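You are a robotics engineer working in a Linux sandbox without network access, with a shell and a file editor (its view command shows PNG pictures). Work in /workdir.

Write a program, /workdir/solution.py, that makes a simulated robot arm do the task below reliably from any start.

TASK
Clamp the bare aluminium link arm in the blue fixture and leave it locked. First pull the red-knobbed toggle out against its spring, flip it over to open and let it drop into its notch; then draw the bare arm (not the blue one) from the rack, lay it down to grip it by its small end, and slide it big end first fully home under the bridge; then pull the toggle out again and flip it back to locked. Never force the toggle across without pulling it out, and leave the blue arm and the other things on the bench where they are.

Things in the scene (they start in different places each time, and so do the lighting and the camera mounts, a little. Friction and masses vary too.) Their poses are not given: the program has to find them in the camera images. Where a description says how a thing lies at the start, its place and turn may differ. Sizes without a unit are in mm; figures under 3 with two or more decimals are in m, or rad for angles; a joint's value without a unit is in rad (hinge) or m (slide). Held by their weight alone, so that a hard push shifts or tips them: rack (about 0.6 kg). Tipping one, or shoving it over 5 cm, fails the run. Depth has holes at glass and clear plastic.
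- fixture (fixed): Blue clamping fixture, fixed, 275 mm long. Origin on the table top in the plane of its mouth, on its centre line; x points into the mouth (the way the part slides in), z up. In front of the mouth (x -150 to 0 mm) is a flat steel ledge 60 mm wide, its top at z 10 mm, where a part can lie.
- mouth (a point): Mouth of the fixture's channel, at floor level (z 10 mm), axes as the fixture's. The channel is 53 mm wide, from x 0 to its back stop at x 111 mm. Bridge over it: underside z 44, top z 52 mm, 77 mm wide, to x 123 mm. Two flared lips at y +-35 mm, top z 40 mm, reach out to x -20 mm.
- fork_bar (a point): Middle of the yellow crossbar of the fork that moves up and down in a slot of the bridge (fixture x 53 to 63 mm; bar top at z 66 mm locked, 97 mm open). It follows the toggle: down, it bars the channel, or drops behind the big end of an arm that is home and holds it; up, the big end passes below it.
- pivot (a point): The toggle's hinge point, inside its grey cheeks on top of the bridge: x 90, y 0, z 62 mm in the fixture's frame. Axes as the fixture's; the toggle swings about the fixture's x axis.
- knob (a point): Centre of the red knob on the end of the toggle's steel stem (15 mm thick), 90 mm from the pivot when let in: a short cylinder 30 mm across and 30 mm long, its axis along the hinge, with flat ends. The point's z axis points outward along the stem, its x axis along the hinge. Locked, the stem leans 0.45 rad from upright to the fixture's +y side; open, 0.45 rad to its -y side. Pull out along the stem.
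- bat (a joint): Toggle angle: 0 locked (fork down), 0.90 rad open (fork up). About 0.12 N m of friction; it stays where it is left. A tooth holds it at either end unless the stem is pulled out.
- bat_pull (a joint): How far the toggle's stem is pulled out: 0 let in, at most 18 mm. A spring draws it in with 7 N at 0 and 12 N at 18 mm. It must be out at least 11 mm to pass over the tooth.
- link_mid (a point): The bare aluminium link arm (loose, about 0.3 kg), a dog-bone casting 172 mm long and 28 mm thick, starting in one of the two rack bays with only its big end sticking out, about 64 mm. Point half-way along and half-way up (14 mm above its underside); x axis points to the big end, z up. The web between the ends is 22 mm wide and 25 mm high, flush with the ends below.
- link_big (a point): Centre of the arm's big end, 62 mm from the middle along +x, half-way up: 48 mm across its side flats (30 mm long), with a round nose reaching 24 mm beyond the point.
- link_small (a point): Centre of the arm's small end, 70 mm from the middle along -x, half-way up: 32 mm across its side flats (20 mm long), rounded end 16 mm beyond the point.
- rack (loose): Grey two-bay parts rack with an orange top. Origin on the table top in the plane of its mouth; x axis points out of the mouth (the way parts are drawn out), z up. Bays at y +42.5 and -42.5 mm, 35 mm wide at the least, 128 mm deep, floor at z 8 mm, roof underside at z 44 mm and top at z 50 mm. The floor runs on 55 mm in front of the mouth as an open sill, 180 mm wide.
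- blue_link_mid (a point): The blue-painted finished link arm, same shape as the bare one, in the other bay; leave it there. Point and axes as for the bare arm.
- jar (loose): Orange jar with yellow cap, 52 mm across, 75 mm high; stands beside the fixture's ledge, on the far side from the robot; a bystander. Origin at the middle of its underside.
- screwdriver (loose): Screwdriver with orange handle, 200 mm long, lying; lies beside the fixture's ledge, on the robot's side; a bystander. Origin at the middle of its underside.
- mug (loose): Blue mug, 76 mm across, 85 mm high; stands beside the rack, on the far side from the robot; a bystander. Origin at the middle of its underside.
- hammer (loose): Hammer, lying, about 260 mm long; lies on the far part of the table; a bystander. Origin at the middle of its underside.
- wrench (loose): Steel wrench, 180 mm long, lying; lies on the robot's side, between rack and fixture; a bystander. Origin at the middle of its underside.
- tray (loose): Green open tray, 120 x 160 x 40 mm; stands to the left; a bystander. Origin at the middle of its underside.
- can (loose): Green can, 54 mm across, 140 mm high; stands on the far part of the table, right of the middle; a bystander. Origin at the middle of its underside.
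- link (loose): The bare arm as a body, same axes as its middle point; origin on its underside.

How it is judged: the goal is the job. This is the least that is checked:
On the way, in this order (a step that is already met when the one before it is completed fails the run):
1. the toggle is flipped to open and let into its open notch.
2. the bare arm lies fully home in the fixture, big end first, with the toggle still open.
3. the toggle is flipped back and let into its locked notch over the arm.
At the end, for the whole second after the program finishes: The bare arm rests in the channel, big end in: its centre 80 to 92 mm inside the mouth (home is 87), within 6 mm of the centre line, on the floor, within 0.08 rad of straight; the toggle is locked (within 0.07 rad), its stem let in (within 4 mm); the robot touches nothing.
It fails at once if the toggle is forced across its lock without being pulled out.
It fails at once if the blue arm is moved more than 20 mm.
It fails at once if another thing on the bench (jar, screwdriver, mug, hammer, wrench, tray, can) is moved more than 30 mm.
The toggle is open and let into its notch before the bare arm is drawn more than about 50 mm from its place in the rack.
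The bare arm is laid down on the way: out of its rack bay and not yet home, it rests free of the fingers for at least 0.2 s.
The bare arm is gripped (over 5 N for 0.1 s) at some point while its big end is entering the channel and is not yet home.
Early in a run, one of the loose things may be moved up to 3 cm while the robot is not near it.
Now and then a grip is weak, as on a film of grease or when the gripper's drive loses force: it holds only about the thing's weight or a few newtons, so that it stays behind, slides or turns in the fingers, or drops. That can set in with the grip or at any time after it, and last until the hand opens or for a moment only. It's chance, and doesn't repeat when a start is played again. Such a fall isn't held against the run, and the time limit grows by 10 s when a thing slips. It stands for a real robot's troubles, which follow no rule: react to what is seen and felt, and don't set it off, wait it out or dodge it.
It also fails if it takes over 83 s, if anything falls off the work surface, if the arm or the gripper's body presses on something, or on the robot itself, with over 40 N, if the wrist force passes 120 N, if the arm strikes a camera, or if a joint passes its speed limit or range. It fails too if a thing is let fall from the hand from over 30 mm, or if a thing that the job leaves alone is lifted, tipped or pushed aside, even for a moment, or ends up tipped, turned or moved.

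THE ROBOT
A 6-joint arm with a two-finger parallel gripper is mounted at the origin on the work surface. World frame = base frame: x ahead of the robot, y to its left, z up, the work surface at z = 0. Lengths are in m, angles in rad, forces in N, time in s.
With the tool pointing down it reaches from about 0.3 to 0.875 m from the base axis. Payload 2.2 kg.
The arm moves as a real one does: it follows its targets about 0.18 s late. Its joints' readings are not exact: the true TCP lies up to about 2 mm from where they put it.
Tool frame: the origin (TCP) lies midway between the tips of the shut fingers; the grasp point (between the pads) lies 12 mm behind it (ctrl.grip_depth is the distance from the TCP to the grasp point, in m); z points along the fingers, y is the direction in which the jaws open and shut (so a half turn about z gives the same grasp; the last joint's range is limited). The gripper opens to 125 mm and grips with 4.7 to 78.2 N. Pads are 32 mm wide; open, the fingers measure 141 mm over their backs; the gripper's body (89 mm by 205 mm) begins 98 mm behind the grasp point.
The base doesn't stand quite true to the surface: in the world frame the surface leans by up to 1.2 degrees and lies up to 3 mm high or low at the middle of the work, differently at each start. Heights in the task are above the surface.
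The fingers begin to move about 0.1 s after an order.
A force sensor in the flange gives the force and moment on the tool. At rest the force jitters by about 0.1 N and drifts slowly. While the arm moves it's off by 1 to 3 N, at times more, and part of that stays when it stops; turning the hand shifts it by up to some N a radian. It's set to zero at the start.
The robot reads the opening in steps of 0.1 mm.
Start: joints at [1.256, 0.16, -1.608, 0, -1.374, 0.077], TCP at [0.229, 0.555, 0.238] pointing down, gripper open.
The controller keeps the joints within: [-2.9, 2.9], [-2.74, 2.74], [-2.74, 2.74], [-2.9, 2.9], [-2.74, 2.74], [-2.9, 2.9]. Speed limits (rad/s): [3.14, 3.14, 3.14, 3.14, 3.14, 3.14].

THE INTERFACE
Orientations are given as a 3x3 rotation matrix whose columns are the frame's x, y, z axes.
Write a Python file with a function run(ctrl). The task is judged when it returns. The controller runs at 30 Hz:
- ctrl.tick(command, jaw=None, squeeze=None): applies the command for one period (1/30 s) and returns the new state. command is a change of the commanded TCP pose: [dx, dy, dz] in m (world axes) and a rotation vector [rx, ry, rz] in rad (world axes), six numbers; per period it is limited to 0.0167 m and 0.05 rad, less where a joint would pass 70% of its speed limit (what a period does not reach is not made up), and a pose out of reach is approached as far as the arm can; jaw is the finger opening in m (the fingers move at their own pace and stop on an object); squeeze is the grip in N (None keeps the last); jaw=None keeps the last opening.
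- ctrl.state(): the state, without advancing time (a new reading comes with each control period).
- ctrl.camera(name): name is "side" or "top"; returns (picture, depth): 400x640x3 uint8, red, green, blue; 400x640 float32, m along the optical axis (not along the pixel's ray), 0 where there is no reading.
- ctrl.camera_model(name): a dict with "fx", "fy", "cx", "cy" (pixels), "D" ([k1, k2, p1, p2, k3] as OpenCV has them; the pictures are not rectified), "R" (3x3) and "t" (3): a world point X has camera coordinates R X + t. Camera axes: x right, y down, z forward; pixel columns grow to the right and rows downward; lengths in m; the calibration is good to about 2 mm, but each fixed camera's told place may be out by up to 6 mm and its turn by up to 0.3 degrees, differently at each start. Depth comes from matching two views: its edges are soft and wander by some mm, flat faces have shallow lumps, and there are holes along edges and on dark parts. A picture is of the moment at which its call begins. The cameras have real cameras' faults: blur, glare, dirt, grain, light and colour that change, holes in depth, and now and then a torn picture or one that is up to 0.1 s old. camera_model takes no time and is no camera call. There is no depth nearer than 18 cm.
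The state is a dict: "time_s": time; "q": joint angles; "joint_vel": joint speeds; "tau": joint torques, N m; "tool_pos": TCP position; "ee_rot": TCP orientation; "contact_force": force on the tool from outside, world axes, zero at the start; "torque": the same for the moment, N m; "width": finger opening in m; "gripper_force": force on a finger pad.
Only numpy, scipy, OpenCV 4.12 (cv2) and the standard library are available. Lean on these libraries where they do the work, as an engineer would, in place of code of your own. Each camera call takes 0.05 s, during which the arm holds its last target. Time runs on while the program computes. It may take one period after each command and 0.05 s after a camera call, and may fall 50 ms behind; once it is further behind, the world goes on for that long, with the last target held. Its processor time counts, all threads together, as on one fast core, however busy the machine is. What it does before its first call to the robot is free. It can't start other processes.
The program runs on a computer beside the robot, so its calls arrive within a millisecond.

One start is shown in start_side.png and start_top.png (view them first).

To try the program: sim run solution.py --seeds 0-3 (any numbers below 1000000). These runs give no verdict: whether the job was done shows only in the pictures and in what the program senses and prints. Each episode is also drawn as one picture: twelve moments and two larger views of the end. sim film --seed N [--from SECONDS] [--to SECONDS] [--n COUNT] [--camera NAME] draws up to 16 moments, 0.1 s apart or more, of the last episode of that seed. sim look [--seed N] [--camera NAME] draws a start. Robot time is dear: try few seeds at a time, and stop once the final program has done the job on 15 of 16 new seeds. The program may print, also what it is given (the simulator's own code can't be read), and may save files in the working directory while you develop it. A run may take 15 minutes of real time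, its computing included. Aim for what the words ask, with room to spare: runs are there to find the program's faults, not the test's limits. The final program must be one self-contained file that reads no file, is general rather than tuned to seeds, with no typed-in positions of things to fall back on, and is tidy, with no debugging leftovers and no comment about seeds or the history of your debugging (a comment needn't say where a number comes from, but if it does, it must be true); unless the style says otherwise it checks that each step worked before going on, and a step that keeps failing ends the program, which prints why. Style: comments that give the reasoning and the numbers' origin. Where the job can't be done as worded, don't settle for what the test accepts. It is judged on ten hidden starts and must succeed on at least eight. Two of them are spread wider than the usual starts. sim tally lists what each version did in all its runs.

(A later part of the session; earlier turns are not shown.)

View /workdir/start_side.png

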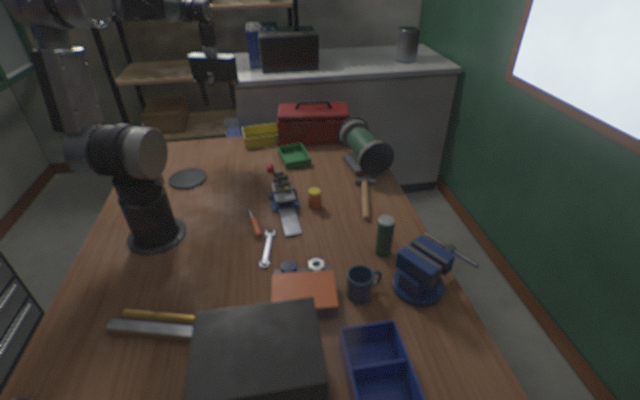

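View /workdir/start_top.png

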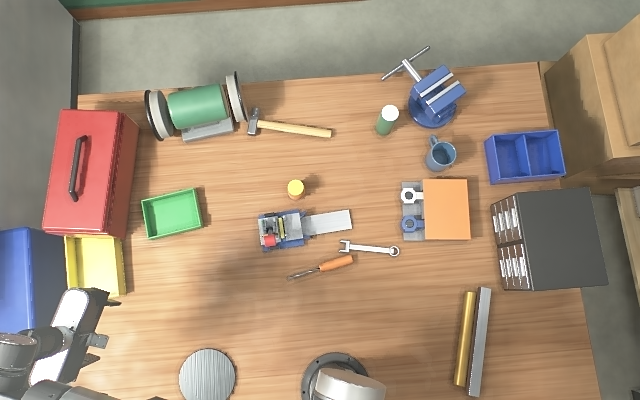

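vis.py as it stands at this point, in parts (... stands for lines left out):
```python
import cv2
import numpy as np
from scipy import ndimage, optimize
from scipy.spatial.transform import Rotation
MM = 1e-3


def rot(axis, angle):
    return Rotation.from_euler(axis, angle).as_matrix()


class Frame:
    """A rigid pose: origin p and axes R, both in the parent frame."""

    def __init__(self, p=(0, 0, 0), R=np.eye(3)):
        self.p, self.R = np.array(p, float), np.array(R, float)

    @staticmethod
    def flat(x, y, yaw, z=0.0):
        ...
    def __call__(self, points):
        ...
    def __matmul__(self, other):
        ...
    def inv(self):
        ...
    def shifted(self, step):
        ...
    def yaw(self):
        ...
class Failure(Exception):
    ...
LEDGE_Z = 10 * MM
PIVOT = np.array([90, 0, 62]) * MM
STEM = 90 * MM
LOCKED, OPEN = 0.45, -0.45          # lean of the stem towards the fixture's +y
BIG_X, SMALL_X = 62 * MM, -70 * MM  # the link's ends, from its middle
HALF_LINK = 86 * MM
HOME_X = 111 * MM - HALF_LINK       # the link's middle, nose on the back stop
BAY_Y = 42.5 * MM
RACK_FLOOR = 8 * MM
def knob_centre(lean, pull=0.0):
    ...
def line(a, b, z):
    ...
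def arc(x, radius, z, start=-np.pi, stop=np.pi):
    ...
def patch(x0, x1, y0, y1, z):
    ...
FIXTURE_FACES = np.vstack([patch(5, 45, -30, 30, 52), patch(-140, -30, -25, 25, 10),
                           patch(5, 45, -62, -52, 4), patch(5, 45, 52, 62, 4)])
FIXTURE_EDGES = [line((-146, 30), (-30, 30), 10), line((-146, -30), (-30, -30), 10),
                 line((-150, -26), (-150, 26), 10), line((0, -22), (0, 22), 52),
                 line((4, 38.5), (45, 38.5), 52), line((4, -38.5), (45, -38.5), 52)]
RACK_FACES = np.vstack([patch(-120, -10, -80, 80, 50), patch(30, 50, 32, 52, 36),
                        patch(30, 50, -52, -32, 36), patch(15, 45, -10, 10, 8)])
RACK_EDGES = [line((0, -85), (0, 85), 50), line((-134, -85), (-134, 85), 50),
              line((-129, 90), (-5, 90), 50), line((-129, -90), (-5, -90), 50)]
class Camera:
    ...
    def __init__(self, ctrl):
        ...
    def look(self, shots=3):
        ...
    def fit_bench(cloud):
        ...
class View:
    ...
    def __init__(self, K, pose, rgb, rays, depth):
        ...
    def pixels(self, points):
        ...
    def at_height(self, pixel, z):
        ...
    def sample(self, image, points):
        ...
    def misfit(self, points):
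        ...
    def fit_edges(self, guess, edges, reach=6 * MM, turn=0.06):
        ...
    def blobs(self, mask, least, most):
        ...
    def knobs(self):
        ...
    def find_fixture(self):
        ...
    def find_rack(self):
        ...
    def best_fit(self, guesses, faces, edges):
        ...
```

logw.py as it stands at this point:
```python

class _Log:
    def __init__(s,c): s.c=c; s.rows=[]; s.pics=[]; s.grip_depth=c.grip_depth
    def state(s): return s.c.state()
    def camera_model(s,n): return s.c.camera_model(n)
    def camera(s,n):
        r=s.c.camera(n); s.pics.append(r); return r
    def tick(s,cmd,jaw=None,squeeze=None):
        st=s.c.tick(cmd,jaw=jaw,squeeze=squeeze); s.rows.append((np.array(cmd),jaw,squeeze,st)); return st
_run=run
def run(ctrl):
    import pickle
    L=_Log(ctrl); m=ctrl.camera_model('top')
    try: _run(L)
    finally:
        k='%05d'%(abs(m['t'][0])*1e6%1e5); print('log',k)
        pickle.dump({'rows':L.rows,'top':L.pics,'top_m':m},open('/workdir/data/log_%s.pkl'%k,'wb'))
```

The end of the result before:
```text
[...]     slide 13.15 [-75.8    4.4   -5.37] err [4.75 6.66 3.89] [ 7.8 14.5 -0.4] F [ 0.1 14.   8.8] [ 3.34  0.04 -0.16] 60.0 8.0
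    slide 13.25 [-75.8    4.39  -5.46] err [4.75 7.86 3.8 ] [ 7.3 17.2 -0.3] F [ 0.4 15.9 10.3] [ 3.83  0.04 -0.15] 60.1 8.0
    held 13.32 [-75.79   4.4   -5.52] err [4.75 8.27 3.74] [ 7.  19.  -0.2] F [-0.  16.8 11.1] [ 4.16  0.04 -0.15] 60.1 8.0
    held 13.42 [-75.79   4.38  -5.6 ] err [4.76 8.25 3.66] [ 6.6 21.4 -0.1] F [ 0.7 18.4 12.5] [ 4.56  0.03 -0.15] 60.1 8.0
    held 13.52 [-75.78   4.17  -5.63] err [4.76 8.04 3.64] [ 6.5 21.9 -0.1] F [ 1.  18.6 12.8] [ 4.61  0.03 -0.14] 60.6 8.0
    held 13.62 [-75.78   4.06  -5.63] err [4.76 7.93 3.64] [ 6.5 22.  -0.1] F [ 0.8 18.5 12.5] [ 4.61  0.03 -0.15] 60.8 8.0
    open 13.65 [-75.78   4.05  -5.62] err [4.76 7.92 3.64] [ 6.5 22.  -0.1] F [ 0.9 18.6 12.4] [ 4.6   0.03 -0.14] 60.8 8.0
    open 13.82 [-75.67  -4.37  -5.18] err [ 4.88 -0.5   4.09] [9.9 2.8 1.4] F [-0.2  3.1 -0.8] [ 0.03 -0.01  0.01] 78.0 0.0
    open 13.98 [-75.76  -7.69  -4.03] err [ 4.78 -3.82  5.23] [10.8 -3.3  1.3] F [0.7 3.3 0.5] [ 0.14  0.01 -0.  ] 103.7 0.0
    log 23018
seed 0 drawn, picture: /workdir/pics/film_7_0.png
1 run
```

```bash
cd /workdir; cat > k.py <<'E'
import pickle,numpy as np
r=pickle.load(open('data/log_23018.pkl','rb'))['rows']
A=[];b=[]
for _,_,_,s in r:
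    q=s['q'];e=np.array([np.cos(q[0]),np.sin(q[0]),0]);n=np.array([-e[1],e[0],0]);z=np.array([0,0,1.])
    a=q[1]-q[2]
    A.append(np.c_[z,e*np.sin(q[1])+z*np.cos(q[1]),e*np.sin(a)+z*np.cos(a),s['ee_rot'][:,2],n]);b.append(s['tool_pos'])
A=np.vstack(A);b=np.hstack(b);x=np.linalg.lstsq(A,b,rcond=None)[0];print(x,np.abs(A@x-b).max())
for c,_,_,s in r[:14]: print(s['q'].round(4))
E
python3 k.py
```

View /workdir/pics/film_7_0.png

```text
[ 0.3393599   0.4019952   0.54467597  0.39244734 -0.04591168] 0.0013349631200772483
[ 1.2557  0.1601 -1.6181  0.0024 -1.3735  0.0767]
[ 1.2557  0.1601 -1.6181  0.0024 -1.3735  0.0767]
[ 1.2557  0.1601 -1.6181  0.0025 -1.3734  0.0767]
[ 1.2557  0.16   -1.6182  0.0025 -1.3734  0.0762]
[ 1.2555  0.1595 -1.6183  0.0027 -1.3734  0.0745]
[ 1.2546  0.1585 -1.6184  0.0029 -1.3734  0.0716]
[ 1.2525  0.1568 -1.6187  0.0028 -1.3732  0.0674]
[ 1.2491  0.1542 -1.6196  0.0023 -1.3731  0.0616]
[ 1.2445  0.1507 -1.6218  0.0018 -1.3731  0.054 ]
[ 1.2386e+00  1.4650e-01 -1.6253e+00  1.4000e-03 -1.3726e+00  4.4600e-02]
[ 1.2315e+00  1.4160e-01 -1.6299e+00  1.3000e-03 -1.3719e+00  3.3300e-02]
[ 1.2231e+00  1.3610e-01 -1.6356e+00  1.3000e-03 -1.3713e+00  2.0200e-02]
[ 1.2135e+00  1.2990e-01 -1.6422e+00  1.3000e-03 -1.3707e+00  5.0000e-03]
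[ 1.2026e+00  1.2310e-01 -1.6494e+00  1.4000e-03 -1.3701e+00 -1.2100e-02]
```

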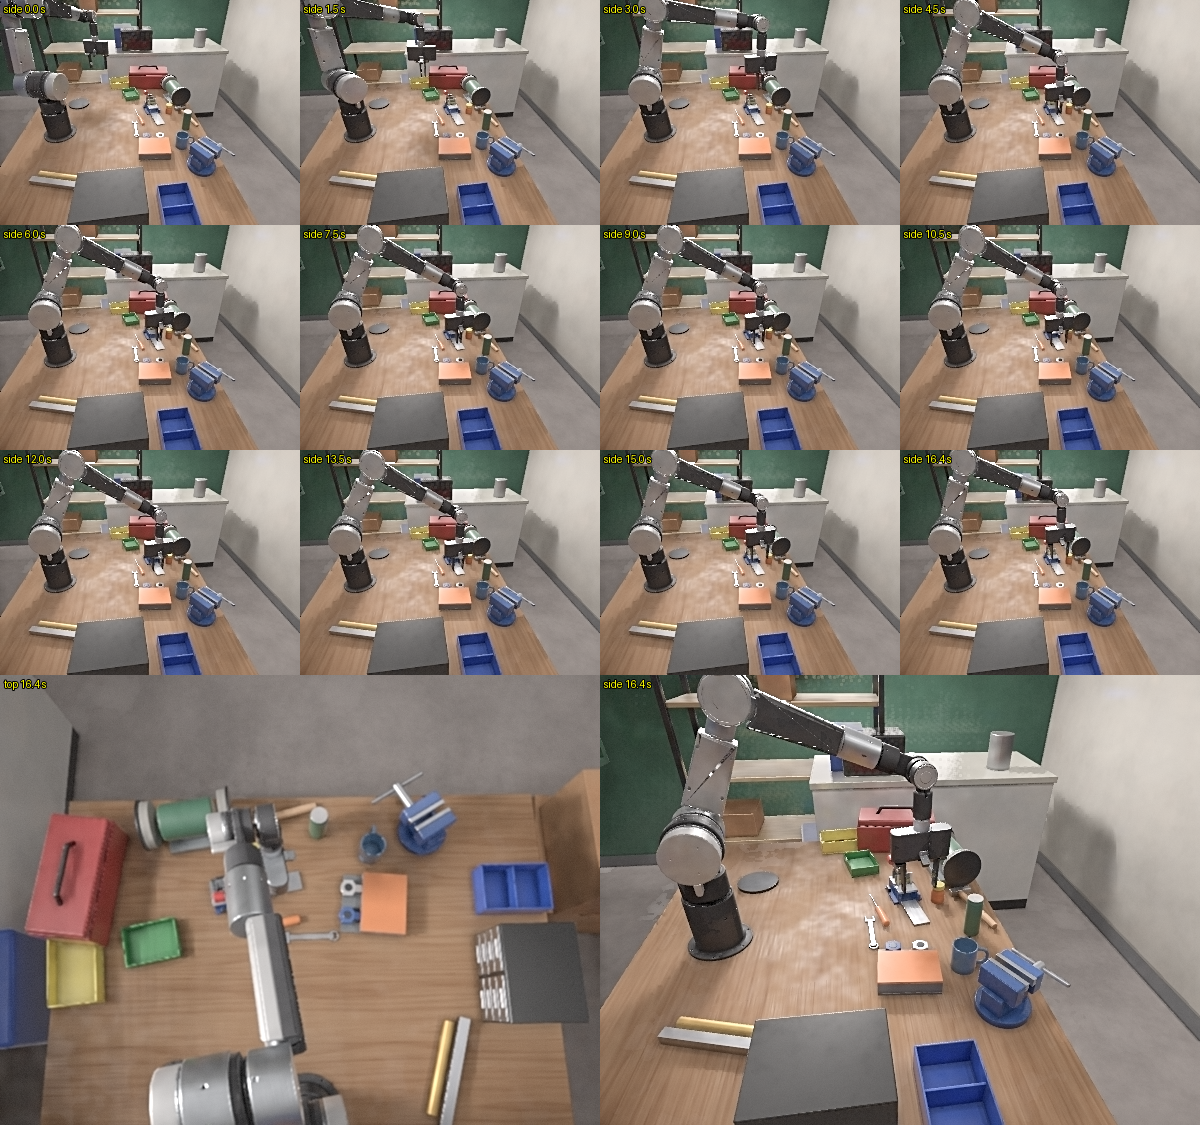

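```bash
cd /workdir; cat > solution.py <<'E'
"""Clamp the bare link arm in the blue fixture and leave it locked.

The top camera finds the things: depth roughly, colour edges to about 1 mm.
Its told mounting can put everything over 10 mm out, though, and the channel
has 2.5 mm of play a side. So the hand first feels the fixed fixture, and the
shift it finds is applied to all that the camera sees. Every contact move
watches the wrist force and the jaw opening; after a slip the hand lets go,
finds the thing again and carries on from where it is.

All poses are in the bench frame: the base frame levelled to the work surface.
"""
import cv2
import numpy as np
from scipy import ndimage
from scipy.interpolate import CubicHermiteSpline
from scipy.spatial.transform import Rotation

MM = 1e-3
RATE = 30
UP = np.array([0.0, 0.0, 1.0])


class Failure(Exception):
    """A step that cannot be made to work; it ends the program."""


class Frame:
    """A rigid pose: origin p and axes R, both in the parent frame."""

    def __init__(self, p=(0, 0, 0), R=np.eye(3)):
        self.p, self.R = np.array(p, float), np.array(R, float)

    @staticmethod
    def flat(x, y, yaw, z=0.0):
        c, s = np.cos(yaw), np.sin(yaw)
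        return Frame((x, y, z), [[c, -s, 0], [s, c, 0], [0, 0, 1]])

    @staticmethod
    def turn(axis, angle):
        return Frame(R=Rotation.from_euler(axis, angle).as_matrix())

    def __call__(self, points):
        return np.asarray(points, float) @ self.R.T + self.p

    def __matmul__(self, other):
        return Frame(self(other.p), self.R @ other.R)

    def inv(self):
        return Frame(-self.R.T @ self.p, self.R.T)

    def shifted(self, step):
        return Frame(self.p + step, self.R)

    def at_height(self, z):
        return Frame((*self.p[:2], z), self.R)

    def step_to(self, other):
        """Shift and rotation vector (six numbers) that lead to the other pose."""
        return np.r_[other.p - self.p, Rotation.from_matrix(other.R @ self.R.T).as_rotvec()]

    def stepped(self, step):
        return Frame(self.p + step[:3], Rotation.from_rotvec(step[3:]).as_matrix() @ self.R)

    @property
    def yaw(self):
        return np.arctan2(self.R[1, 0], self.R[0, 0])


# ------------------------------------------------------------------ the things
# Sizes are from the task's description unless noted.

LEDGE_Z, LEDGE_WIDTH, LEDGE_LENGTH = 10 * MM, 60 * MM, 150 * MM
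PIVOT = np.array([90, 0, 62]) * MM
STEM, FULL_PULL, KNOB_WIDTH = 90 * MM, 18 * MM, 30 * MM
LOCKED, OPEN = 0.45, -0.45              # lean of the stem towards the fixture's +y
RACK_FLOOR, BAY_Y, SILL = 8 * MM, 42.5 * MM, 55 * MM
HALF_LINK = 86 * MM
HOME_X = 111 * MM - HALF_LINK           # the link's middle with its nose on the back stop
BIG_X, BIG_WIDTH = 62 * MM, 48 * MM
SMALL_X, SMALL_WIDTH = -70 * MM, 32 * MM
WEB_X, WEB_WIDTH = 12 * MM, 22 * MM     # the balance point, estimated from the outline


def knob_pose(lean, pull=0.0):
    """The knob in the fixture's frame, z outward along the stem."""
    return Frame(PIVOT) @ Frame.turn("x", -lean) @ Frame((0, 0, STEM + pull))


def line(a, b, z):
    """Points every 3 mm (a pixel) on a level edge given in mm, and their normals."""
    a, b = np.array(a, float), np.array(b, float)
    length = np.linalg.norm(b - a)
    xy = np.linspace(a, b, int(length / 3) + 2)
    normal = np.array([b[1] - a[1], a[0] - b[0], 0]) / length
    return np.c_[xy, np.full(len(xy), z)] * MM, np.tile(normal, (len(xy), 1))


def sides(x0, x1, y, z):
    """The two edges at +y and -y."""
    return [line((x0, y), (x1, y), z), line((x0, -y), (x1, -y), z)]


def arc(x, radius, z, start=-np.pi, stop=np.pi):
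    """As line(), for an arc about (x, 0)."""
    angle = np.linspace(start, stop, int(radius * (stop - start) / 3) + 2)
    normal = np.c_[np.cos(angle), np.sin(angle), np.zeros(len(angle))]
    return (normal * radius + [x, 0, z]) * MM, normal


def patch(x0, x1, y0, y1, z):
    """Points every 5 mm on a level face given in mm."""
    x, y = np.mgrid[x0:x1 + 1:5, y0:y1 + 1:5].reshape(2, -1)
    return np.c_[x, y, np.full(len(x), z)] * MM


def within_link(points, margin=0.0):
    """Which points (link frame) lie within the link's outline, seen from above."""
    x, y = points[..., 0], points[..., 1]
    return ((np.hypot(x - BIG_X, y) < BIG_WIDTH / 2 + margin)
            | (np.hypot(x - SMALL_X, y) < SMALL_WIDTH / 2 + margin)
            | ((x > SMALL_X) & (x < BIG_X) & (np.abs(y) < WEB_WIDTH / 2 + margin)))


# Bridge top, ledge, and the low ground either side of the bridge.
FIXTURE_FACES = np.vstack([patch(5, 45, -30, 30, 52), patch(-140, -30, -25, 25, 10),
                           patch(5, 45, -62, -52, 4), patch(5, 45, 52, 62, 4)])
FIXTURE_EDGES = [*sides(-146, -30, 30, 10), line((-150, -26), (-150, 26), 10),
                 *sides(4, 45, 38.5, 52), line((0, -22), (0, 22), 52)]
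# Roof, the two big ends and the sill between them. The roof's 134 x 180 mm and
# the link's bores were measured in the top camera's pictures.
RACK_FACES = np.vstack([patch(-120, -10, -80, 80, 50), patch(30, 50, 32, 52, 36),
                        patch(30, 50, -52, -32, 36), patch(15, 45, -10, 10, 8)])
RACK_EDGES = [*sides(-129, -5, 90, 50), line((0, -85), (0, 85), 50),
              line((-134, -85), (-134, 85), 50)]
LINK_EDGES = [arc(62, 12.5, 28), arc(62, 24, 28, -0.8, 0.8), *sides(50, 74, 24, 28),
              *sides(-50, -24, 11, 25), *sides(-21, 5, 11, 25), *sides(8, 36, 11, 25),
              arc(-70, 7.5, 28), arc(-70, 16, 28, 2.3, 4.0), *sides(-78, -62, 16, 28)]


# ---------------------------------------------------------------------- seeing

class Camera:
    """The top camera. Its first look fixes the bench frame."""

    def __init__(self, ctrl):
        self.ctrl = ctrl
        model = ctrl.camera_model("top")
        self.K = np.array([[model["fx"], 0, model["cx"]], [0, model["fy"], model["cy"]], [0, 0, 1]])
        self.in_world = Frame(model["t"], model["R"]).inv()
        v, u = np.mgrid[:400, :640]
        self.rays = np.dstack([u, v, np.ones_like(u)]) @ np.linalg.inv(self.K).T
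        self.undistort = cv2.initUndistortRectifyMap(
            self.K, np.asarray(model["D"], float), None, self.K, (640, 400), cv2.CV_32FC1)
        self.bench = None

    def look(self, shots=5):
        """Merge a few shots: the median drops torn pictures, the mean calms the depth."""
        pictures, depths = zip(*[self.ctrl.camera("top") for _ in range(shots)])
        rgb = np.sort(pictures, axis=0)[shots // 2]
        depth = np.sum(depths, axis=0) / np.maximum(np.count_nonzero(depths, axis=0), 1)
        rgb = cv2.remap(rgb, *self.undistort, cv2.INTER_LINEAR)
        cloud = self.rays * cv2.remap(depth, *self.undistort, cv2.INTER_NEAREST)[..., None]
        if self.bench is None:
            self.bench = self.fit_bench(self.in_world(cloud[::3, ::3]))
        return View(self.K, self.bench.inv() @ self.in_world, rgb, cloud)

    @staticmethod
    def fit_bench(cloud):
        """Fit the surface within reach; a narrowing band sheds what lies on it."""
        x, y, z = cloud.reshape(-1, 3).T
        keep = (np.abs(z) < 0.04) & (x > 0.15) & (np.hypot(x, y) < 0.9)
        A, z = np.c_[x, y, np.ones_like(x)][keep], z[keep]
        plane = np.array([0, 0, np.median(z)])
        for band in (20, 12, 8, 6, 5):
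            near = np.abs(A @ plane - z) < band * MM
            plane = np.linalg.lstsq(A[near], z[near], rcond=None)[0]
        return Frame().stepped(np.array([0, 0, plane[2], plane[1], -plane[0], 0]))


class View:
    """One look: the colour (Lab) and the place of each pixel."""

    def __init__(self, K, camera, rgb, cloud):
        self.K, self.camera, self.to_camera = K, camera, camera.inv()
        self.xyz = camera(cloud)
        self.height = np.where(cloud[..., 2] > 0, self.xyz[..., 2], np.nan)
        lab = cv2.cvtColor(rgb.astype(np.float32) / 255, cv2.COLOR_RGB2Lab)
        self.lab = cv2.GaussianBlur(lab, (0, 0), 0.6)

    def pixels(self, points):
        uvw = self.to_camera(points) @ self.K.T
        return uvw[..., :2] / uvw[..., 2:]

    def point(self, pixel, z):
        """Where a pixel's ray meets a known height; sharper than its depth reading."""
        ray = self.camera.R @ np.linalg.solve(self.K, [*pixel, 1])
        return self.camera.p + ray * (z - self.camera.p[2]) / ray[2]

    def sample(self, image, points):
        uv = self.pixels(points).astype(np.float32)
        values = cv2.remap(image, uv.reshape(-1, uv.shape[-2], 2), None, cv2.INTER_LINEAR,
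                           borderMode=cv2.BORDER_REPLICATE)
        return values.reshape(uv.shape[:-1] + image.shape[2:])

    @staticmethod
    def blobs(mask, least, most):
        count, labels, stats, _ = cv2.connectedComponentsWithStats(mask.astype(np.uint8))
        return [labels == i for i in range(1, count) if least <= stats[i, cv2.CC_STAT_AREA] <= most]

    def misfit(self, points):
        """Mean height error of model points, each capped so that clutter can't dominate."""
        return np.fmin(np.abs(self.sample(self.height, points) - points[:, 2]), 20 * MM).mean()

    def fit_edges(self, pose, edges, turn=0.06):
        """Shift and turn a pose, on ever finer grids, for most colour change across its edges."""
        points, normals = (np.vstack(part) for part in zip(*edges))
        flanks = points + 2.5 * MM * normals, points - 2.5 * MM * normals
        starts = np.cumsum([0] + [len(edge[0]) for edge in edges[:-1]])
        centre = points.mean(axis=0) * [1, 1, 0]
        grid = np.linspace(-1, 1, 7)
        for scale in (1, 0.6, 0.25, 0.1):
            shifts = scale * 6 * MM * np.array([(x, y, 0) for x in grid for y in grid])
            tried = []
            for angle in np.unique(scale * turn * grid):
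                turned = pose @ Frame.flat(*centre[:2], angle) @ Frame(-centre)
                a, b = (self.sample(self.lab, turned(flank) + shifts[:, None]) for flank in flanks)
                # Summing along each edge before taking the size cancels grain.
                # Lightness counts less, as shadows have edges too.
                change = np.add.reduceat((a - b) * [0.4, 1, 1], starts, axis=1)
                score = np.linalg.norm(change, axis=2).sum(axis=1)
                tried.append((score.max(), turned.shifted(shifts[score.argmax()])))
            pose = max(tried, key=lambda entry: entry[0])[1]
        return pose

    def best_fit(self, guesses, faces, edges):
        """Refine the guess whose heights fit best; None unless they fit well (2-3 mm is usual)."""
        if not guesses:
            return None
        pose = self.fit_edges(min(guesses, key=lambda guess: self.misfit(guess(faces))), edges)
        return pose if self.misfit(pose(faces)) < 7 * MM else None

    def knobs(self):
        """Pixel centres of red spots of about the knob's size (120 pixels) and height."""
        a, b = self.lab[..., 1], self.lab[..., 2]
        red = (a > 20) & (b < a) & (b > -0.4 * a) & ~(self.height < 30 * MM)
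        return [ndimage.center_of_mass(blob)[::-1] for blob in self.blobs(red, 40, 260)
                if 0.11 < np.percentile(np.nan_to_num(self.height[blob]), 70) < 0.20]

    def find_fixture(self):
        """Try the locked fixture at every turn about its knob."""
        knob = knob_pose(LOCKED).p
        guesses = [Frame.flat(*self.point(pixel, knob[2])[:2], yaw) @ Frame(-knob * [1, 1, 0])
                   for pixel in self.knobs() for yaw in np.arange(0, 2 * np.pi, 0.03)]
        return self.best_fit(guesses, FIXTURE_FACES, FIXTURE_EDGES)

    def find_lean(self, fixture):
        """The stem's lean, from where the knob is seen along its arc."""
        leans = np.linspace(OPEN, LOCKED, 46)
        track = self.pixels(fixture([knob_pose(lean).p for lean in leans]))
        for pixel in self.knobs():
            miss = np.linalg.norm(track - pixel, axis=1)
            if miss.min() < 4:
                return leans[miss.argmin()]
        return None

    def find_rack(self):
        """Try each warm-coloured face of the roof's size and height, four ways round."""
        roof = (np.abs(self.height - 50 * MM) < 10 * MM) & (self.lab[..., 2] > 8)
        solid = cv2.morphologyEx(roof.astype(np.uint8), cv2.MORPH_CLOSE, np.ones((3, 3)))
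        solid = cv2.morphologyEx(solid, cv2.MORPH_OPEN, np.ones((7, 7)))
        guesses = []
        for blob in self.blobs(solid, 1500, 4000):
            (x, y), _, angle = cv2.minAreaRect(self.xyz[blob & roof][:, :2].astype(np.float32))
            guesses += [Frame.flat(x, y, np.radians(angle + 90 * k)) @ Frame((67 * MM, 0, 0))
                        for k in range(4)]
        return self.best_fit(guesses, RACK_FACES, RACK_EDGES)

    def find_bare_bay(self, rack):
        """The y of the bay whose big end is clearly the less blue."""
        ring = arc(40, 18, 36)[0]
        left, right = (np.median(self.sample(self.lab, rack(ring + [0, y, 0]))[:, 2])
                       for y in (BAY_Y, -BAY_Y))
        return np.copysign(BAY_Y, left - right) if abs(left - right) > 8 else None

    def search_link(self, near):
        """Match the link's outline to grey things of its height, within 0.15 m of a pose."""
        a, b = self.lab[..., 1], self.lab[..., 2]
        like = (self.height > 17 * MM) & (self.height < 45 * MM) & (b > -16) & (np.hypot(a, b) < 24)
        # Anything higher may be hiding part of the link, so it counts neither way.
        evidence = np.where(like, 1, np.where(self.height < 45 * MM, -1, 0)).astype(np.float32)
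        cell, half, reach = 3 * MM, 33, 50
        x, y = np.mgrid[-half - reach:half + reach + 1, -half - reach:half + reach + 1] * cell
        grid = np.dstack([x, y, np.full(x.shape, 32 * MM)])
        near = Frame.flat(*near.p[:2], near.yaw)
        plan = self.sample(evidence, near(grid))
        best, found = 60, None      # 60 cells: about a third of what shows of a link at home
        for yaw in np.arange(-1.5, 1.51, 0.05):
            local = Frame.flat(0, 0, -yaw)(grid[reach:-reach, reach:-reach])
            rim = within_link(local, 12 * MM) & ~within_link(local, 5 * MM)
            score = (cv2.matchTemplate(plan, within_link(local).astype(np.float32), cv2.TM_CCORR)
                     - cv2.matchTemplate(plan.clip(0), rim.astype(np.float32), cv2.TM_CCORR) / 2)
            _, peak, _, (j, i) = cv2.minMaxLoc(score)
            if peak > best:
                best, found = peak, near @ Frame.flat((i - reach) * cell, (j - reach) * cell, yaw)
        return found

    def skyline(self, link):
        """A function giving the top of whatever stands near given points, the link left out."""
        cell, size = 4 * MM, 500

        def cells(points):
            return tuple(np.clip(points[:, :2] / cell + size / 2, 0, size - 1).astype(int).T)

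        points = self.xyz[self.height > 0]
        points = points[~within_link(link.inv()(points), 14 * MM) | (points[:, 2] > 45 * MM)]
        tops = np.zeros((size, size))
        np.maximum.at(tops, cells(points), points[:, 2])
        tops = cv2.dilate(tops, np.ones((3, 3)))
        return lambda query: tops[cells(query)]


# ---------------------------------------------------------------------- moving

class Hand:
    """The gripper: smooth moves that stop on a felt condition, and the jaws."""

    def __init__(self, ctrl, bench):
        self.ctrl, self.bench = ctrl, bench
        self.state = ctrl.state()
        self.commanded = Frame(self.state["tool_pos"], self.state["ee_rot"])
        self.jaw, self.squeeze = None, None
        self.readings = []
        self.zero = np.zeros(6)
        self.wait(0.1)

    @property
    def pose(self):
        return self.bench.inv() @ Frame(self.state["tool_pos"], self.state["ee_rot"])

    @property
    def target(self):
        return self.bench.inv() @ self.commanded

    @property
    def width(self):
        return self.state["width"]

    @property
    def force(self):
        return (np.mean(self.readings[-2:], axis=0) - self.zero)[:3] @ self.bench.R

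    @property
    def moment(self):
        return (np.mean(self.readings[-4:], axis=0) - self.zero)[3:] @ self.bench.R

    def tare(self):
        """Zero the sensor, whose offset changes with every long move."""
        self.zero = np.mean(self.readings[-5:], axis=0)

    def pressed(self, limit):
        return lambda: np.linalg.norm(self.force) > limit

    def recalibrate(self, error):
        """Things were felt this far from where they were seen: move the bench frame with them."""
        self.bench = self.bench @ Frame(error)

    def tick(self, target):
        goal = self.bench @ target
        self.state = self.ctrl.tick(self.commanded.step_to(goal), jaw=self.jaw, squeeze=self.squeeze)
        self.commanded = goal
        self.readings.append(np.r_[self.state["contact_force"], self.state["torque"]])

    def wait(self, seconds, stop=None):
        for _ in range(round(seconds * RATE)):
            self.tick(self.target)
            if stop and stop():
                self.halt()
                return False
        return True

    def halt(self):
        """Take the target back to the hand, which would otherwise run on for 0.18 s."""
        here = self.pose
        step = self.target.step_to(here)
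        ticks = int(max(np.linalg.norm(step[:3]) / 0.015, np.linalg.norm(step[3:]) / 0.045)) + 1
        for _ in range(ticks):
            self.tick(self.target.stepped(step / ticks))

    def follow(self, path, seconds, stop=None, ramp=0.3):
        """Run through path(0..1) at the pace of `seconds`, easing in and out. False if stopped."""
        ramp_ticks = max(round(ramp * RATE), 1)
        pace = np.convolve(np.ones(int(seconds * RATE) + 1), np.hanning(ramp_ticks + 2)[1:-1])
        for share in np.cumsum(pace) / pace.sum():
            self.tick(path(share))
            if stop and stop():
                self.halt()
                return False
        return True

    def move(self, goal, speed=0.35, stop=None):
        """Move straight. 0.35 m/s and 1.2 rad/s keep clear of the controller's limits."""
        start = self.target
        step = start.step_to(goal)
        seconds = max(np.linalg.norm(step[:3]) / speed, np.linalg.norm(step[3:]) / 1.2)
        return self.follow(lambda share: start.stepped(share * step), seconds, stop, ramp=0.1 + 0.7 * speed)

    def travel(self, goal, height):
        """Go up to a safe height, across, and down to the goal."""
        if self.target.p[2] < height - 5 * MM:
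            self.move(self.target.at_height(height))
        self.move(goal.at_height(max(height, goal.p[2])))
        if goal.p[2] < height:
            self.move(goal)

    def settle(self, seconds=0.35, tolerance=3 * MM):
        """Come to rest in the air and zero the sensor.

        Commands are relative, so the controller's target is only known by adding
        them up. If the resting hand is elsewhere, that sum is put right.
        """
        self.wait(seconds)
        if np.linalg.norm(self.pose.p - self.target.p) > tolerance:
            goal = self.target
            self.wait(0.5)
            self.commanded = self.bench @ self.pose
            self.move(goal, 0.05)
            self.wait(0.2)
        self.tare()

    def open(self, width):
        self.jaw = width
        for _ in range(RATE):
            self.tick(self.target)
            if self.width > width - 4 * MM:
                return
        raise Failure("the fingers do not open")

    def grip(self, width, squeeze, give_way=False):
        """Shut the jaws; True if they stop on something of the expected width.

        They shut lightly, so as not to knock the thing, and then tighten. The arm
        is soft (measured: about 2 N/mm), so a fixed thing pulls the hand to its
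        middle; with give_way the target goes along, leaving no side load.
        """
        self.jaw, self.squeeze = 0.0, 15
        widths = []
        while len(widths) < 9 or (np.ptp(widths[-3:]) > 0.3 * MM and len(widths) < 1.5 * RATE):
            axis = self.target.R[:, 1]
            pulled = (self.pose.p - self.target.p) @ axis if give_way and len(widths) > 4 else 0
            self.tick(self.target.shifted(pulled * axis))
            widths.append(self.width)
        if abs(self.width - width) > 8 * MM:
            return False
        self.squeeze = squeeze
        self.wait(0.25)
        return self.holds(width)

    def holds(self, width):
        return abs(self.width - width) < 2.5 * MM


# --------------------------------------------------------------------- the job

POINT_DOWN = Frame.turn("x", np.pi)     # tool x along the thing's x, jaws across it
SAFE_Z = 0.19           # fingertips above the knob (at most 0.18) and the can (0.14)
TIP_Z = 4 * MM          # fingertips above a link's underside: deep, but off the floor
FIRM = 70               # N; the link is held by one end, so its weight twists the grip
TRIES = 5
# What a carried link and the fingers on it sweep, and the gripper's body above them.
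LINK_FOOTPRINT = np.vstack([patch(-88, 40, -20, 20, 0), patch(40, 85, -35, 35, 0)])
BODY_FOOTPRINT = patch(-50, 50, -110, 110, 110)


class Job:
    def __init__(self, ctrl):
        self.ctrl = ctrl
        self.camera = Camera(ctrl)
        self.view = None
        self.fixture = self.see("the fixture", View.find_fixture)
        self.rack = self.see("the rack", View.find_rack, fresh=False)
        self.hand = Hand(ctrl, self.camera.bench)
        self.bay_y = None
        self.link = None        # where the bare link was last seen or left
        self.lean = LOCKED

    def say(self, text):
        print(f"{self.ctrl.state()['time_s']:5.1f} s  {text}")

    # Looking.

    def see(self, what, find, fresh=True):
        for attempt in range(3):
            if fresh or attempt:
                self.view = self.camera.look()
            found = find(self.view)
            if found is not None:
                return found
        raise Failure(f"cannot see {what}")

    def stand_aside(self):
        """Swing out past the fixture, away from the rack, so that the camera sees both."""
        bearing, rack_bearing = (np.arctan2(p[1], p[0]) for p in (self.fixture(PIVOT), self.rack.p))
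        bearing += np.copysign(0.2, bearing - rack_bearing)
        spot = Frame.flat(0.55 * np.cos(bearing), 0.55 * np.sin(bearing), self.fixture.yaw, SAFE_Z + 0.02)
        self.hand.travel(self.wrist_friendly(spot @ POINT_DOWN), SAFE_Z)
        self.hand.wait(0.15)

    @staticmethod
    def wrist_friendly(grasp):
        """Of a grasp and its half turn, the one that keeps the last joint well within +-2.9 rad."""
        outward = grasp.p[:2] / np.linalg.norm(grasp.p[:2])
        return grasp if grasp.R[:2, 0] @ outward > np.cos(2.75) else grasp @ Frame.turn("z", np.pi)

    def support(self, link):
        """The highest floor under the link: ledge, rack or bench."""
        spine = link(line((-80, 0), (80, 0), 0)[0])
        x, y, _ = self.fixture.inv()(spine).T
        if np.any((x > -LEDGE_LENGTH) & (x < 0) & (np.abs(y) < LEDGE_WIDTH / 2 + 10 * MM)):
            return LEDGE_Z
        x, y, _ = self.rack.inv()(spine).T
        return RACK_FLOOR if np.any((x < SILL) & (np.abs(y) < 90 * MM)) else 0.0

    def in_rack(self, points, margin=0.0):
        x, y, _ = self.rack.inv()(points).T
        return (x < margin) & (np.abs(y) < 90 * MM)

    def in_channel(self, points, margin=0.0):
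        x, y, _ = self.fixture.inv()(points).T
        return (x > -margin) & (np.abs(y) < 40 * MM)

    def refine_link(self, link):
        """Fit the link's visible edges. A hidden end must be in the middle of its bay or channel."""
        link = link.at_height(self.support(link))
        for _ in range(2):
            big, small = link((BIG_X, 0, 0)), link((SMALL_X, 0, 0))
            hidden = True
            if self.in_rack(small, -20 * MM):
                small = self.rack((self.rack.inv()(small)[0], self.bay_y, 0))
                seen, seen_x = big, BIG_X
            elif self.in_channel(big):
                big = self.fixture((self.fixture.inv()(big)[0], 0, 0))
                seen, seen_x = small, SMALL_X
            else:
                seen, seen_x, hidden = big, BIG_X, False
            yaw = np.arctan2(big[1] - small[1], big[0] - small[0])
            link = Frame.flat(*seen[:2], yaw, link.p[2]) @ Frame((-seen_x, 0, 0))
            edges = [edge for edge in LINK_EDGES if not np.any(
                self.in_rack(link(edge[0]), 4 * MM) | self.in_channel(link(edge[0]), 4 * MM))]
            link = self.view.fit_edges(link, edges, turn=0 if hidden else 0.06)
        return link

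    def find_link_in_rack(self):
        """Looked for only now, since the rack or the link may have been moved meanwhile."""
        self.rack = self.see("the rack", View.find_rack, fresh=False)
        self.bay_y = self.see("which arm is bare", lambda view: view.find_bare_bay(self.rack), fresh=False)
        self.link = self.refine_link(self.rack @ Frame((64 * MM - HALF_LINK, self.bay_y, 0)))

    def find_link_again(self):
        self.stand_aside()
        rough = self.see("the bare arm", lambda view: view.search_link(self.link))
        self.rack = self.view.find_rack() or self.rack
        self.link = self.refine_link(rough)

    # Calibration by touch.

    def feel_ledge(self):
        """Touch the ledge's top for the height error, then grip its sides for the sideways one."""
        hand = self.hand
        spot = self.wrist_friendly(self.fixture @ Frame((-65 * MM, 0, LEDGE_Z)) @ POINT_DOWN)
        hand.jaw = 10 * MM
        # The camera's height can be 10 mm out, and the arm starts up to 6 mm below its target.
        hand.travel(spot.shifted(22 * MM * UP), max(SAFE_Z, hand.target.p[2]))
        hand.settle(tolerance=0)
        if hand.move(spot.shifted(-20 * MM * UP), 0.022, stop=lambda: hand.force[2] > 2.5):
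            raise Failure("the ledge is not felt where it was seen")
        hand.recalibrate((hand.pose.p[2] - LEDGE_Z) * UP)
        hand.move(spot.shifted(6 * MM * UP), 0.1)
        hand.open(LEDGE_WIDTH + 40 * MM)
        clear = hand.move(spot.shifted(-6 * MM * UP), 0.04, stop=hand.pressed(8))
        if not (clear and hand.grip(LEDGE_WIDTH, 15, give_way=True)):
            raise Failure("the fingers do not find the ledge's sides")
        across = self.fixture.R[:, 1]
        hand.recalibrate((hand.pose.p - spot.p) @ across * across)
        hand.open(LEDGE_WIDTH + 14 * MM)

    # The toggle.

    def knob_grasp(self, lean, pull=0.0):
        """Jaws on the knob's flat ends, the hand turning with the stem.

        In line with the stem, the wrist (0.39 m behind the TCP) swings 0.2 m each
        way. The hand is set askew on the knob so as to centre that swing 0.56 m
        from the base, where the elbow neither folds up nor straightens out.
        """
        pivot = self.fixture(PIVOT)[:2]
        radius = np.linalg.norm(pivot)
        skew = np.clip((radius - 0.56) / 0.39, -0.4, 0.4) * (pivot @ self.fixture.R[:2, 1]) / radius
        side = -np.sign(pivot @ self.fixture.R[:2, 1])
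        return (self.fixture @ knob_pose(lean, pull) @ Frame.turn("x", skew) @ POINT_DOWN
                @ Frame.turn("z", side * np.pi / 2) @ Frame((0, 0, self.ctrl.grip_depth + 2 * MM)))

    def felt_knob(self):
        """Lean and pull of the held knob, and the force on the hand in the knob's axes."""
        centre = self.hand.pose((0, 0, -self.ctrl.grip_depth - 2 * MM))
        _, y, z = self.fixture.inv()(centre) - PIVOT
        lean = np.arctan2(y, z)
        return lean, np.hypot(y, z) - STEM, self.hand.force @ (self.fixture @ knob_pose(lean)).R

    def swing_toggle(self, goal, pull):
        """With the knob held: pull, swing, let in. Returns what went wrong, or None."""
        hand, start = self.hand, self.lean

        def tension():
            return -self.felt_knob()[2][2]

        # The spring gives 12 N at most, so 16 N means the stem is on its outer stop.
        beyond = self.knob_grasp(start, FULL_PULL + 8 * MM)
        hand.move(self.knob_grasp(start, max(pull, FULL_PULL - 3 * MM)), 0.05, stop=lambda: tension() > 16)
        if hand.move(beyond, 0.015, stop=lambda: tension() > 16) and hand.wait(0.4, lambda: tension() > 16):
            return "the knob slipped as it was pulled"
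        stop_at = self.felt_knob()[1]
        if abs(stop_at - FULL_PULL) > 6 * MM:
            return f"the stem stopped at {stop_at / MM:.0f} mm"

        # 2.5 mm short of the stop is 4.5 mm clear of the tooth. The spring then pulls with
        # 11 N and friction resists with about 1 N: less pull is a slip, more drag is the tooth.
        out = stop_at - 2.5 * MM
        hand.move(self.knob_grasp(start, out), 0.03)

        def upset():
            force = self.felt_knob()[2]
            return -force[2] < 5.5 or abs(force[1]) > 7 or not hand.holds(KNOB_WIDTH)

        swung = hand.follow(lambda share: self.knob_grasp(start + share * (goal - start), out),
                            abs(goal - start) / 0.55, upset, ramp=0.7) and hand.wait(0.3, upset)
        self.lean = np.clip(self.felt_knob()[0], OPEN, LOCKED)
        if not swung and (abs(self.lean - goal) > 0.04 or tension() < 5.5):
            return "the knob slipped or met the tooth"

        # The spring keeps pulling until the stem lands, so if it still pulls
        # 6 mm below the tooth's top, the stem is going into its notch.
        seated = stop_at - FULL_PULL
        hand.move(self.knob_grasp(self.lean if not swung else goal, seated), 0.035, stop=lambda: tension() < 2)
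        hand.wait(0.2, lambda: tension() < 2)
        if self.felt_knob()[1] - seated > 5 * MM:
            return "the stem was not felt to drop into its notch"
        self.lean = goal
        return None

    def flip_toggle(self, goal):
        hand = self.hand
        back_off = Frame((0, 0, -45 * MM))
        for _ in range(TRIES):
            # Between its notches the stem rests on the tooth, 11 mm out.
            pull = 11 * MM if abs(self.lean) < LOCKED - 0.1 else 0.0
            grasp = self.knob_grasp(self.lean, pull)
            hand.jaw = KNOB_WIDTH + 44 * MM
            hand.travel(grasp @ back_off, min(SAFE_Z, (grasp @ back_off).p[2] + 5 * MM))
            hand.settle()
            if hand.move(grasp, 0.1, hand.pressed(10)) and hand.grip(KNOB_WIDTH, 60, give_way=True):
                # The knob's flat ends give the last of the camera's errors: along the fixture.
                along = self.fixture.R[:, 0]
                hand.recalibrate((hand.pose.p - grasp.p) @ along * along)
                trouble = self.swing_toggle(goal, pull)
            else:
                trouble = "the fingers missed the knob"
            hand.open(KNOB_WIDTH + 25 * MM)
            hand.move(hand.target @ back_off, 0.25)
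            self.stand_aside()
            seen = self.see("the knob", lambda view: view.find_lean(self.fixture))
            # The hand knows the lean better than the camera, unless the two plainly differ.
            if abs(seen - self.lean) > 0.12:
                self.lean, trouble = seen, trouble or "the knob is not where it was left"
            if not trouble:
                return
            self.say(f"{trouble}; taking it again")
        raise Failure("the toggle will not flip")

    # The link.

    def take_link(self, x, width):
        """Grip the link across, x from its middle. Returns the hand's pose on the link, or None."""
        hand = self.hand
        # On the bare bench the tips stay 9 mm up, in case the flat wrench lies alongside.
        tip_z = max(TIP_Z, 9 * MM - self.link.p[2])
        grasp = self.wrist_friendly(self.link @ Frame((x, 0, tip_z)) @ POINT_DOWN)
        hand.jaw = width + 24 * MM
        hand.travel(grasp.shifted(36 * MM * UP), SAFE_Z)
        hand.settle()
        if hand.move(grasp, 0.07, hand.pressed(8)) and hand.wait(0.1, hand.pressed(8)) and hand.grip(width, FIRM):
            return self.link.inv() @ grasp
        hand.open(width + 24 * MM)
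        return None

    def draw_out(self, hold, upset):
        """Draw the link along its bay until its tail is 15 mm clear. False if upset."""
        tail = self.link @ Frame((-HALF_LINK, 0, 0))
        depth = -self.rack.inv()(tail.p)[0]
        length = depth + 15 * MM

        def path(share):
            # The bay has 8 mm of headroom. The tail rides 2.5 mm up, so as not to drag
            # the rack; 3 mm more go to tipping the nose up, more steeply as less is left
            # inside, to clear the ledge or a tool that lies in front of the rack.
            inside = max(depth - share * length, 25 * MM)
            pitch = 3 * MM / inside * min(1.0, 2 * share)
            moved = tail.shifted(share * length * self.rack.R[:, 0] + 2.5 * MM * UP)
            return moved @ Frame.turn("y", -pitch) @ Frame((HALF_LINK, 0, 0)) @ hold

        return self.hand.move(path(0), 0.03, upset) and self.hand.follow(path, length / 0.08, upset)

    def plan_carry(self, start, end, hold):
        """The level curve between two link poses that can be flown lowest, so that a drop is short."""
        skyline = self.view.skyline(self.link)
        footprint = np.vstack([LINK_FOOTPRINT, BODY_FOOTPRINT[::3] + hold.p])
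        turn = (start.inv() @ end).yaw
        plans = []
        for lead_out in (0.0, 0.15, 0.3, 0.45):
            for lead_in in (0.05, 0.15, 0.3):
                curve = CubicHermiteSpline(
                    [0, 1], [[*start.p[:2], start.yaw], [*end.p[:2], start.yaw + turn]],
                    [[*(lead_out * start.R[:2, 0]), 0], [*(lead_in * end.R[:2, 0]), 0]])
                poses = curve(np.linspace(0, 1, 25))
                top = max((skyline(Frame.flat(*pose)(footprint)) - footprint[:, 2]).max() for pose in poses)
                stride = np.linalg.norm(np.diff(poses, axis=0) * [1, 1, HALF_LINK], axis=1)
                plans.append((max(top, LEDGE_Z) + 9 * MM, stride, curve))
        height, stride, curve = min(plans, key=lambda plan: plan[0] + 0.1 * plan[1].sum())
        covered = np.r_[0, np.cumsum(stride)] / stride.sum()

        def path(share):
            return Frame.flat(*curve(np.interp(share, covered, np.linspace(0, 1, 25))), height) @ hold

        return path, stride.sum()

    def lay_on_ledge(self):
        """Bring the link from the rack, or from where it fell, to the ledge. Returns any trouble."""
        hand = self.hand
        # The balance point is the steadier hold, once the fingers can get at it.
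        buried = self.in_rack(self.link((WEB_X, 0, 0)), 28 * MM)
        x, width = (BIG_X, BIG_WIDTH) if buried else (WEB_X, WEB_WIDTH)
        hold = self.take_link(x, width)
        if hold is None:
            return "the fingers missed the arm"

        def upset():
            return not hand.holds(width) or np.linalg.norm(hand.force) > 12

        carried = not self.in_rack(self.link((-HALF_LINK, 0, 0)), 5 * MM) or self.draw_out(hold, upset)
        if carried:
            # Nose 15 mm short of the lips; the balance point is then 40 mm within the ledge.
            end = self.fixture @ Frame((-35 * MM - HALF_LINK, 0, LEDGE_Z))
            start = hand.target @ hold.inv()
            path, length = self.plan_carry(Frame.flat(*start.p[:2], start.yaw), end, hold)
            carried = hand.move(path(0), 0.08, upset) and hand.follow(path, length / 0.12, upset, ramp=0.5)

        # Wherever it has got to, the link is put down before the fingers open.
        link = hand.target @ hold.inv()
        self.link = Frame.flat(*link.p[:2], link.yaw, self.support(link))
        if hand.width > WEB_WIDTH / 2:
            def landed():
                return hand.force[2] > 12
            if hand.move((self.link @ hold).shifted(-0.5 * MM * UP), 0.04, landed):
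                hand.wait(0.25, landed)
        hand.open(width + 20 * MM)
        return None if carried else "the arm slipped or caught on the way"

    def slide_home(self):
        """Push the link home by its small end. Returns any trouble."""
        hand = self.hand
        hold = self.take_link(SMALL_X, SMALL_WIDTH)
        if hold is None:
            return "the fingers missed the small end"

        def on_line(x, lift=1.5 * MM):
            # Just off the floor: the bridge leaves 6 mm of headroom.
            return self.fixture @ Frame((x, 0, LEDGE_Z + lift)) @ hold

        def depth():
            return (self.fixture.inv() @ hand.pose @ hold.inv()).p[0]

        def resisted():
            return -hand.force @ self.fixture.R[:, 0] > 9

        def upset():
            return resisted() or not hand.holds(SMALL_WIDTH) or np.linalg.norm(hand.force) > 25

        free = (hand.move(on_line(depth()), 0.04, upset)
                and hand.move(on_line(max(depth(), HOME_X - 7 * MM)), 0.08, upset)
                and hand.move(on_line(HOME_X + 8 * MM), 0.018, upset)
                and hand.wait(0.3, upset))
        reached = depth()
        home = not free and hand.holds(SMALL_WIDTH) and abs(reached - HOME_X) < 4 * MM
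        self.link = self.fixture @ Frame((reached, 0, LEDGE_Z))
        hand.move(hand.target.at_height(on_line(reached, 0).p[2]), 0.03)
        hand.open(SMALL_WIDTH + 20 * MM)
        return None if home else f"the back stop was not felt ({(reached - HOME_X) / MM:+.0f} mm from home)"

    def load_link(self):
        """Do whichever step the link's place calls for, until it is home."""
        self.find_link_in_rack()
        for _ in range(TRIES + 2):
            lies = self.fixture.inv() @ self.link
            x, y, _ = lies((WEB_X, 0, 0))
            if x > 10 * MM - LEDGE_LENGTH and abs(y) < 18 * MM and abs(lies.yaw) < 0.25:
                trouble = self.slide_home()
                if not trouble:
                    return
            else:
                trouble = self.lay_on_ledge()
            self.say(trouble or "arm laid on the ledge")
            self.find_link_again()
        raise Failure("the arm will not go home")

    def do(self):
        self.feel_ledge()
        self.flip_toggle(OPEN)
        self.say("toggle open")
        self.load_link()
        self.say("arm home")
        self.flip_toggle(LOCKED)
        self.say("toggle locked")


def run(ctrl):
    try:
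        Job(ctrl).do()
    except Failure as failure:
        print(f"Stopped: {failure}.")
E
cat > dbg.py <<'E'

def _wrap(cls,name,post):
    f=getattr(cls,name)
    def g(s,*a,**k):
        r=f(s,*a,**k); post(s,r,a); return r
    setattr(cls,name,g)
_mm=lambda p:(np.array(p)*1e3).round(1)
_t=lambda s:'   [%.1f]'%s.ctrl.state()['time_s']
_J=[]
_wrap(Job,'__init__',lambda s,r,a:(_J.append(s),print('   fix',s.fixture.p.round(3),round(s.fixture.yaw,2),'rack',s.rack.p.round(3),round(s.rack.yaw,2))))
_wrap(Hand,'recalibrate',lambda s,r,a:print(_t(s),'recal',_mm(a[0])))
_wrap(Hand,'halt',lambda s,r,a:print(_t(s),'halt',_mm(_J[-1].fixture.inv()(s.pose.p)),'F',(s.force@_J[-1].fixture.R).round(1),'w',_mm(s.width),*( ('knob',round(_J[-1].felt_knob()[0],3),_mm(_J[-1].felt_knob()[1])) if s.pose.p[2]>.1 else ())))
_wrap(Job,'refine_link',lambda s,r,a:print(_t(s),'link in fix',_mm((s.fixture.inv()@r).p),round((s.fixture.inv()@r).yaw,3),'in rack',_mm((s.rack.inv()@r).p),round((s.rack.inv()@r).yaw,3),'rack',_mm(s.rack.p[:2]),round(s.rack.yaw,3)))
_wrap(Job,'plan_carry',lambda s,r,a:print(_t(s),'carry z',_mm(r[0](0).p[2]-a[2].p[2]),'len',_mm(r[1])))
_wrap(View,'find_lean',lambda s,r,a:print('   lean seen',r))
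class _Log:
    def __init__(s,c): s.c=c; s.rows=[]; s.pics=[]; s.grip_depth=c.grip_depth
    def state(s): return s.c.state()
    def camera_model(s,n): return s.c.camera_model(n)
    def camera(s,n):
        r=s.c.camera(n); s.pics.append(r); return r
    def tick(s,cmd,jaw=None,squeeze=None):
        import sys
        f=sys._getframe(1); names=[]
        while f and f.f_code.co_name!='do': names.append(f.f_code.co_name); f=f.f_back
        if '_fault' in globals(): jaw,squeeze=_fault(names,jaw,squeeze)
        st=s.c.tick(cmd,jaw=jaw,squeeze=squeeze)
        if _J:
            j=_J[-1];h=j.hand; s.rows.append(dict(st=st,n='/'.join(names[:0:-1]),p=j.fixture.inv()(h.pose.p),tg=j.fixture.inv()(h.target.p),F=h.force@h.pose.R,M=h.moment@h.pose.R,k=j.felt_knob()))
        return st
_run=run
def run(ctrl):
    import pickle
    _J.clear(); L=_Log(ctrl); m=ctrl.camera_model('top')
    try:
        _run(L)
        j=_J[-1]
        if j.link is not None:
            r=j.view.search_link(j.link); print('   final view:'); r and j.refine_link(r)
    finally:
        k='%05d'%(abs(m['t'][0])*1e6%1e5); q=np.array([r['st']['q'] for r in L.rows]); print('log',k,'q',q.min(0).round(2),q.max(0).round(2))
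        pickle.dump({'rows':L.rows,'top':L.pics,'top_m':m},open('/workdir/data/log_%s.pkl'%k,'wb'))
E
cat > pl.py <<'E'
import pickle,sys,numpy as np
np.set_printoptions(suppress=True,linewidth=200)
r=pickle.load(open(f'data/log_{sys.argv[1]}.pkl','rb'))['rows']
for x in [x for x in r if float(sys.argv[2])<=x['st']['time_s']<=float(sys.argv[3])][::int(sys.argv[4])]:
    s=x['st'];k=x['k']
    print('%.2f'%s['time_s'],x['n'][-22:],*(('%.3f %.1f'%(k[0],k[1]*1e3),k[2].round(1)) if 'toggle' in x['n'] else ((x['p']*1e3).round(1),x['F'].round(1),x['M'].round(2))),((x['p']-x['tg'])*1e3).round(1),'%.1f %.0f'%(s['width']*1e3,s['gripper_force']))
E
cat solution.py dbg.py > t.py; sim run t.py --seeds 0
```

```text
seed 0: ran (53.22 s, 0.45 s of it while the program computed)
  peaks (forces smoothed over 0.04 s; joint_speed as a share of its limit): {'wrist_N': 50.42, 'joint_speed': 0.7}
  printed:
       fix [0.645 0.154 0.   ] 1.75 rack [ 0.592 -0.172  0.   ] 1.47
       [6.4] halt [-65.3  -1.    2.1] F [ 1.   1.4 15.1] w 10.0
       [6.4] recal [-0.  -0.  -7.9]
       [8.2] recal [-4.3 -0.8  0. ]
       [13.9] recal [ 0.2 -1.3 -0. ]
       [14.9] halt [ 89.9  39.1 149.1] F [  0.7 -16.3 -21.4] w 29.9 knob 0.46 18.3
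       [18.3] halt [ 92.6 -36.5 130.9] F [2.4 3.3 3.1] w 29.9 knob -0.441 0.9
       lean seen -0.45
     21.4 s  toggle open
       [21.4] link in fix [-344.7   77.     8. ] -0.277 in rack [-22.  -42.4   8. ] 0.002 rack [ 592.3 -172.7] 1.475
       [27.5] carry z 24.0 len 117.4
     30.2 s  arm laid on the ledge
       [32.6] link in fix [-121.5   -0.2   10. ] 0.004 in rack [213.9 -54.4  10. ] 0.285 rack [ 592.6 -172.6] 1.473
       [39.3] halt [-45.5  -0.3  16.2] F [-11.2   0.3  -2.7] w 31.7
     39.8 s  arm home
       [44.1] recal [-0.4  2.   0. ]
       [45.2] halt [ 90.1 -45.2 147. ] F [ -0.5   3.1 -19.2] w 29.9 knob -0.449 19.1
       [47.7] halt [ 87.4  37.2 150.1] F [  2.7 -22.3 -29.3] w 29.9 knob 0.44 18.5
       lean seen 0.43
     51.7 s  toggle locked
       final view:
       [51.8] link in fix [24.5 -0.1 10. ] 0.007 in rack [354.2 -13.8  10. ] 0.288 rack [ 592.6 -172.6] 1.473
    log 23018 q [-0.15 -0.36 -2.47 -0.96 -1.58 -1.76] [ 1.26  0.65 -1.09  0.19 -0.29  1.23]
seed 0 drawn, picture: /workdir/pics/film_8_0.png
1 run
```

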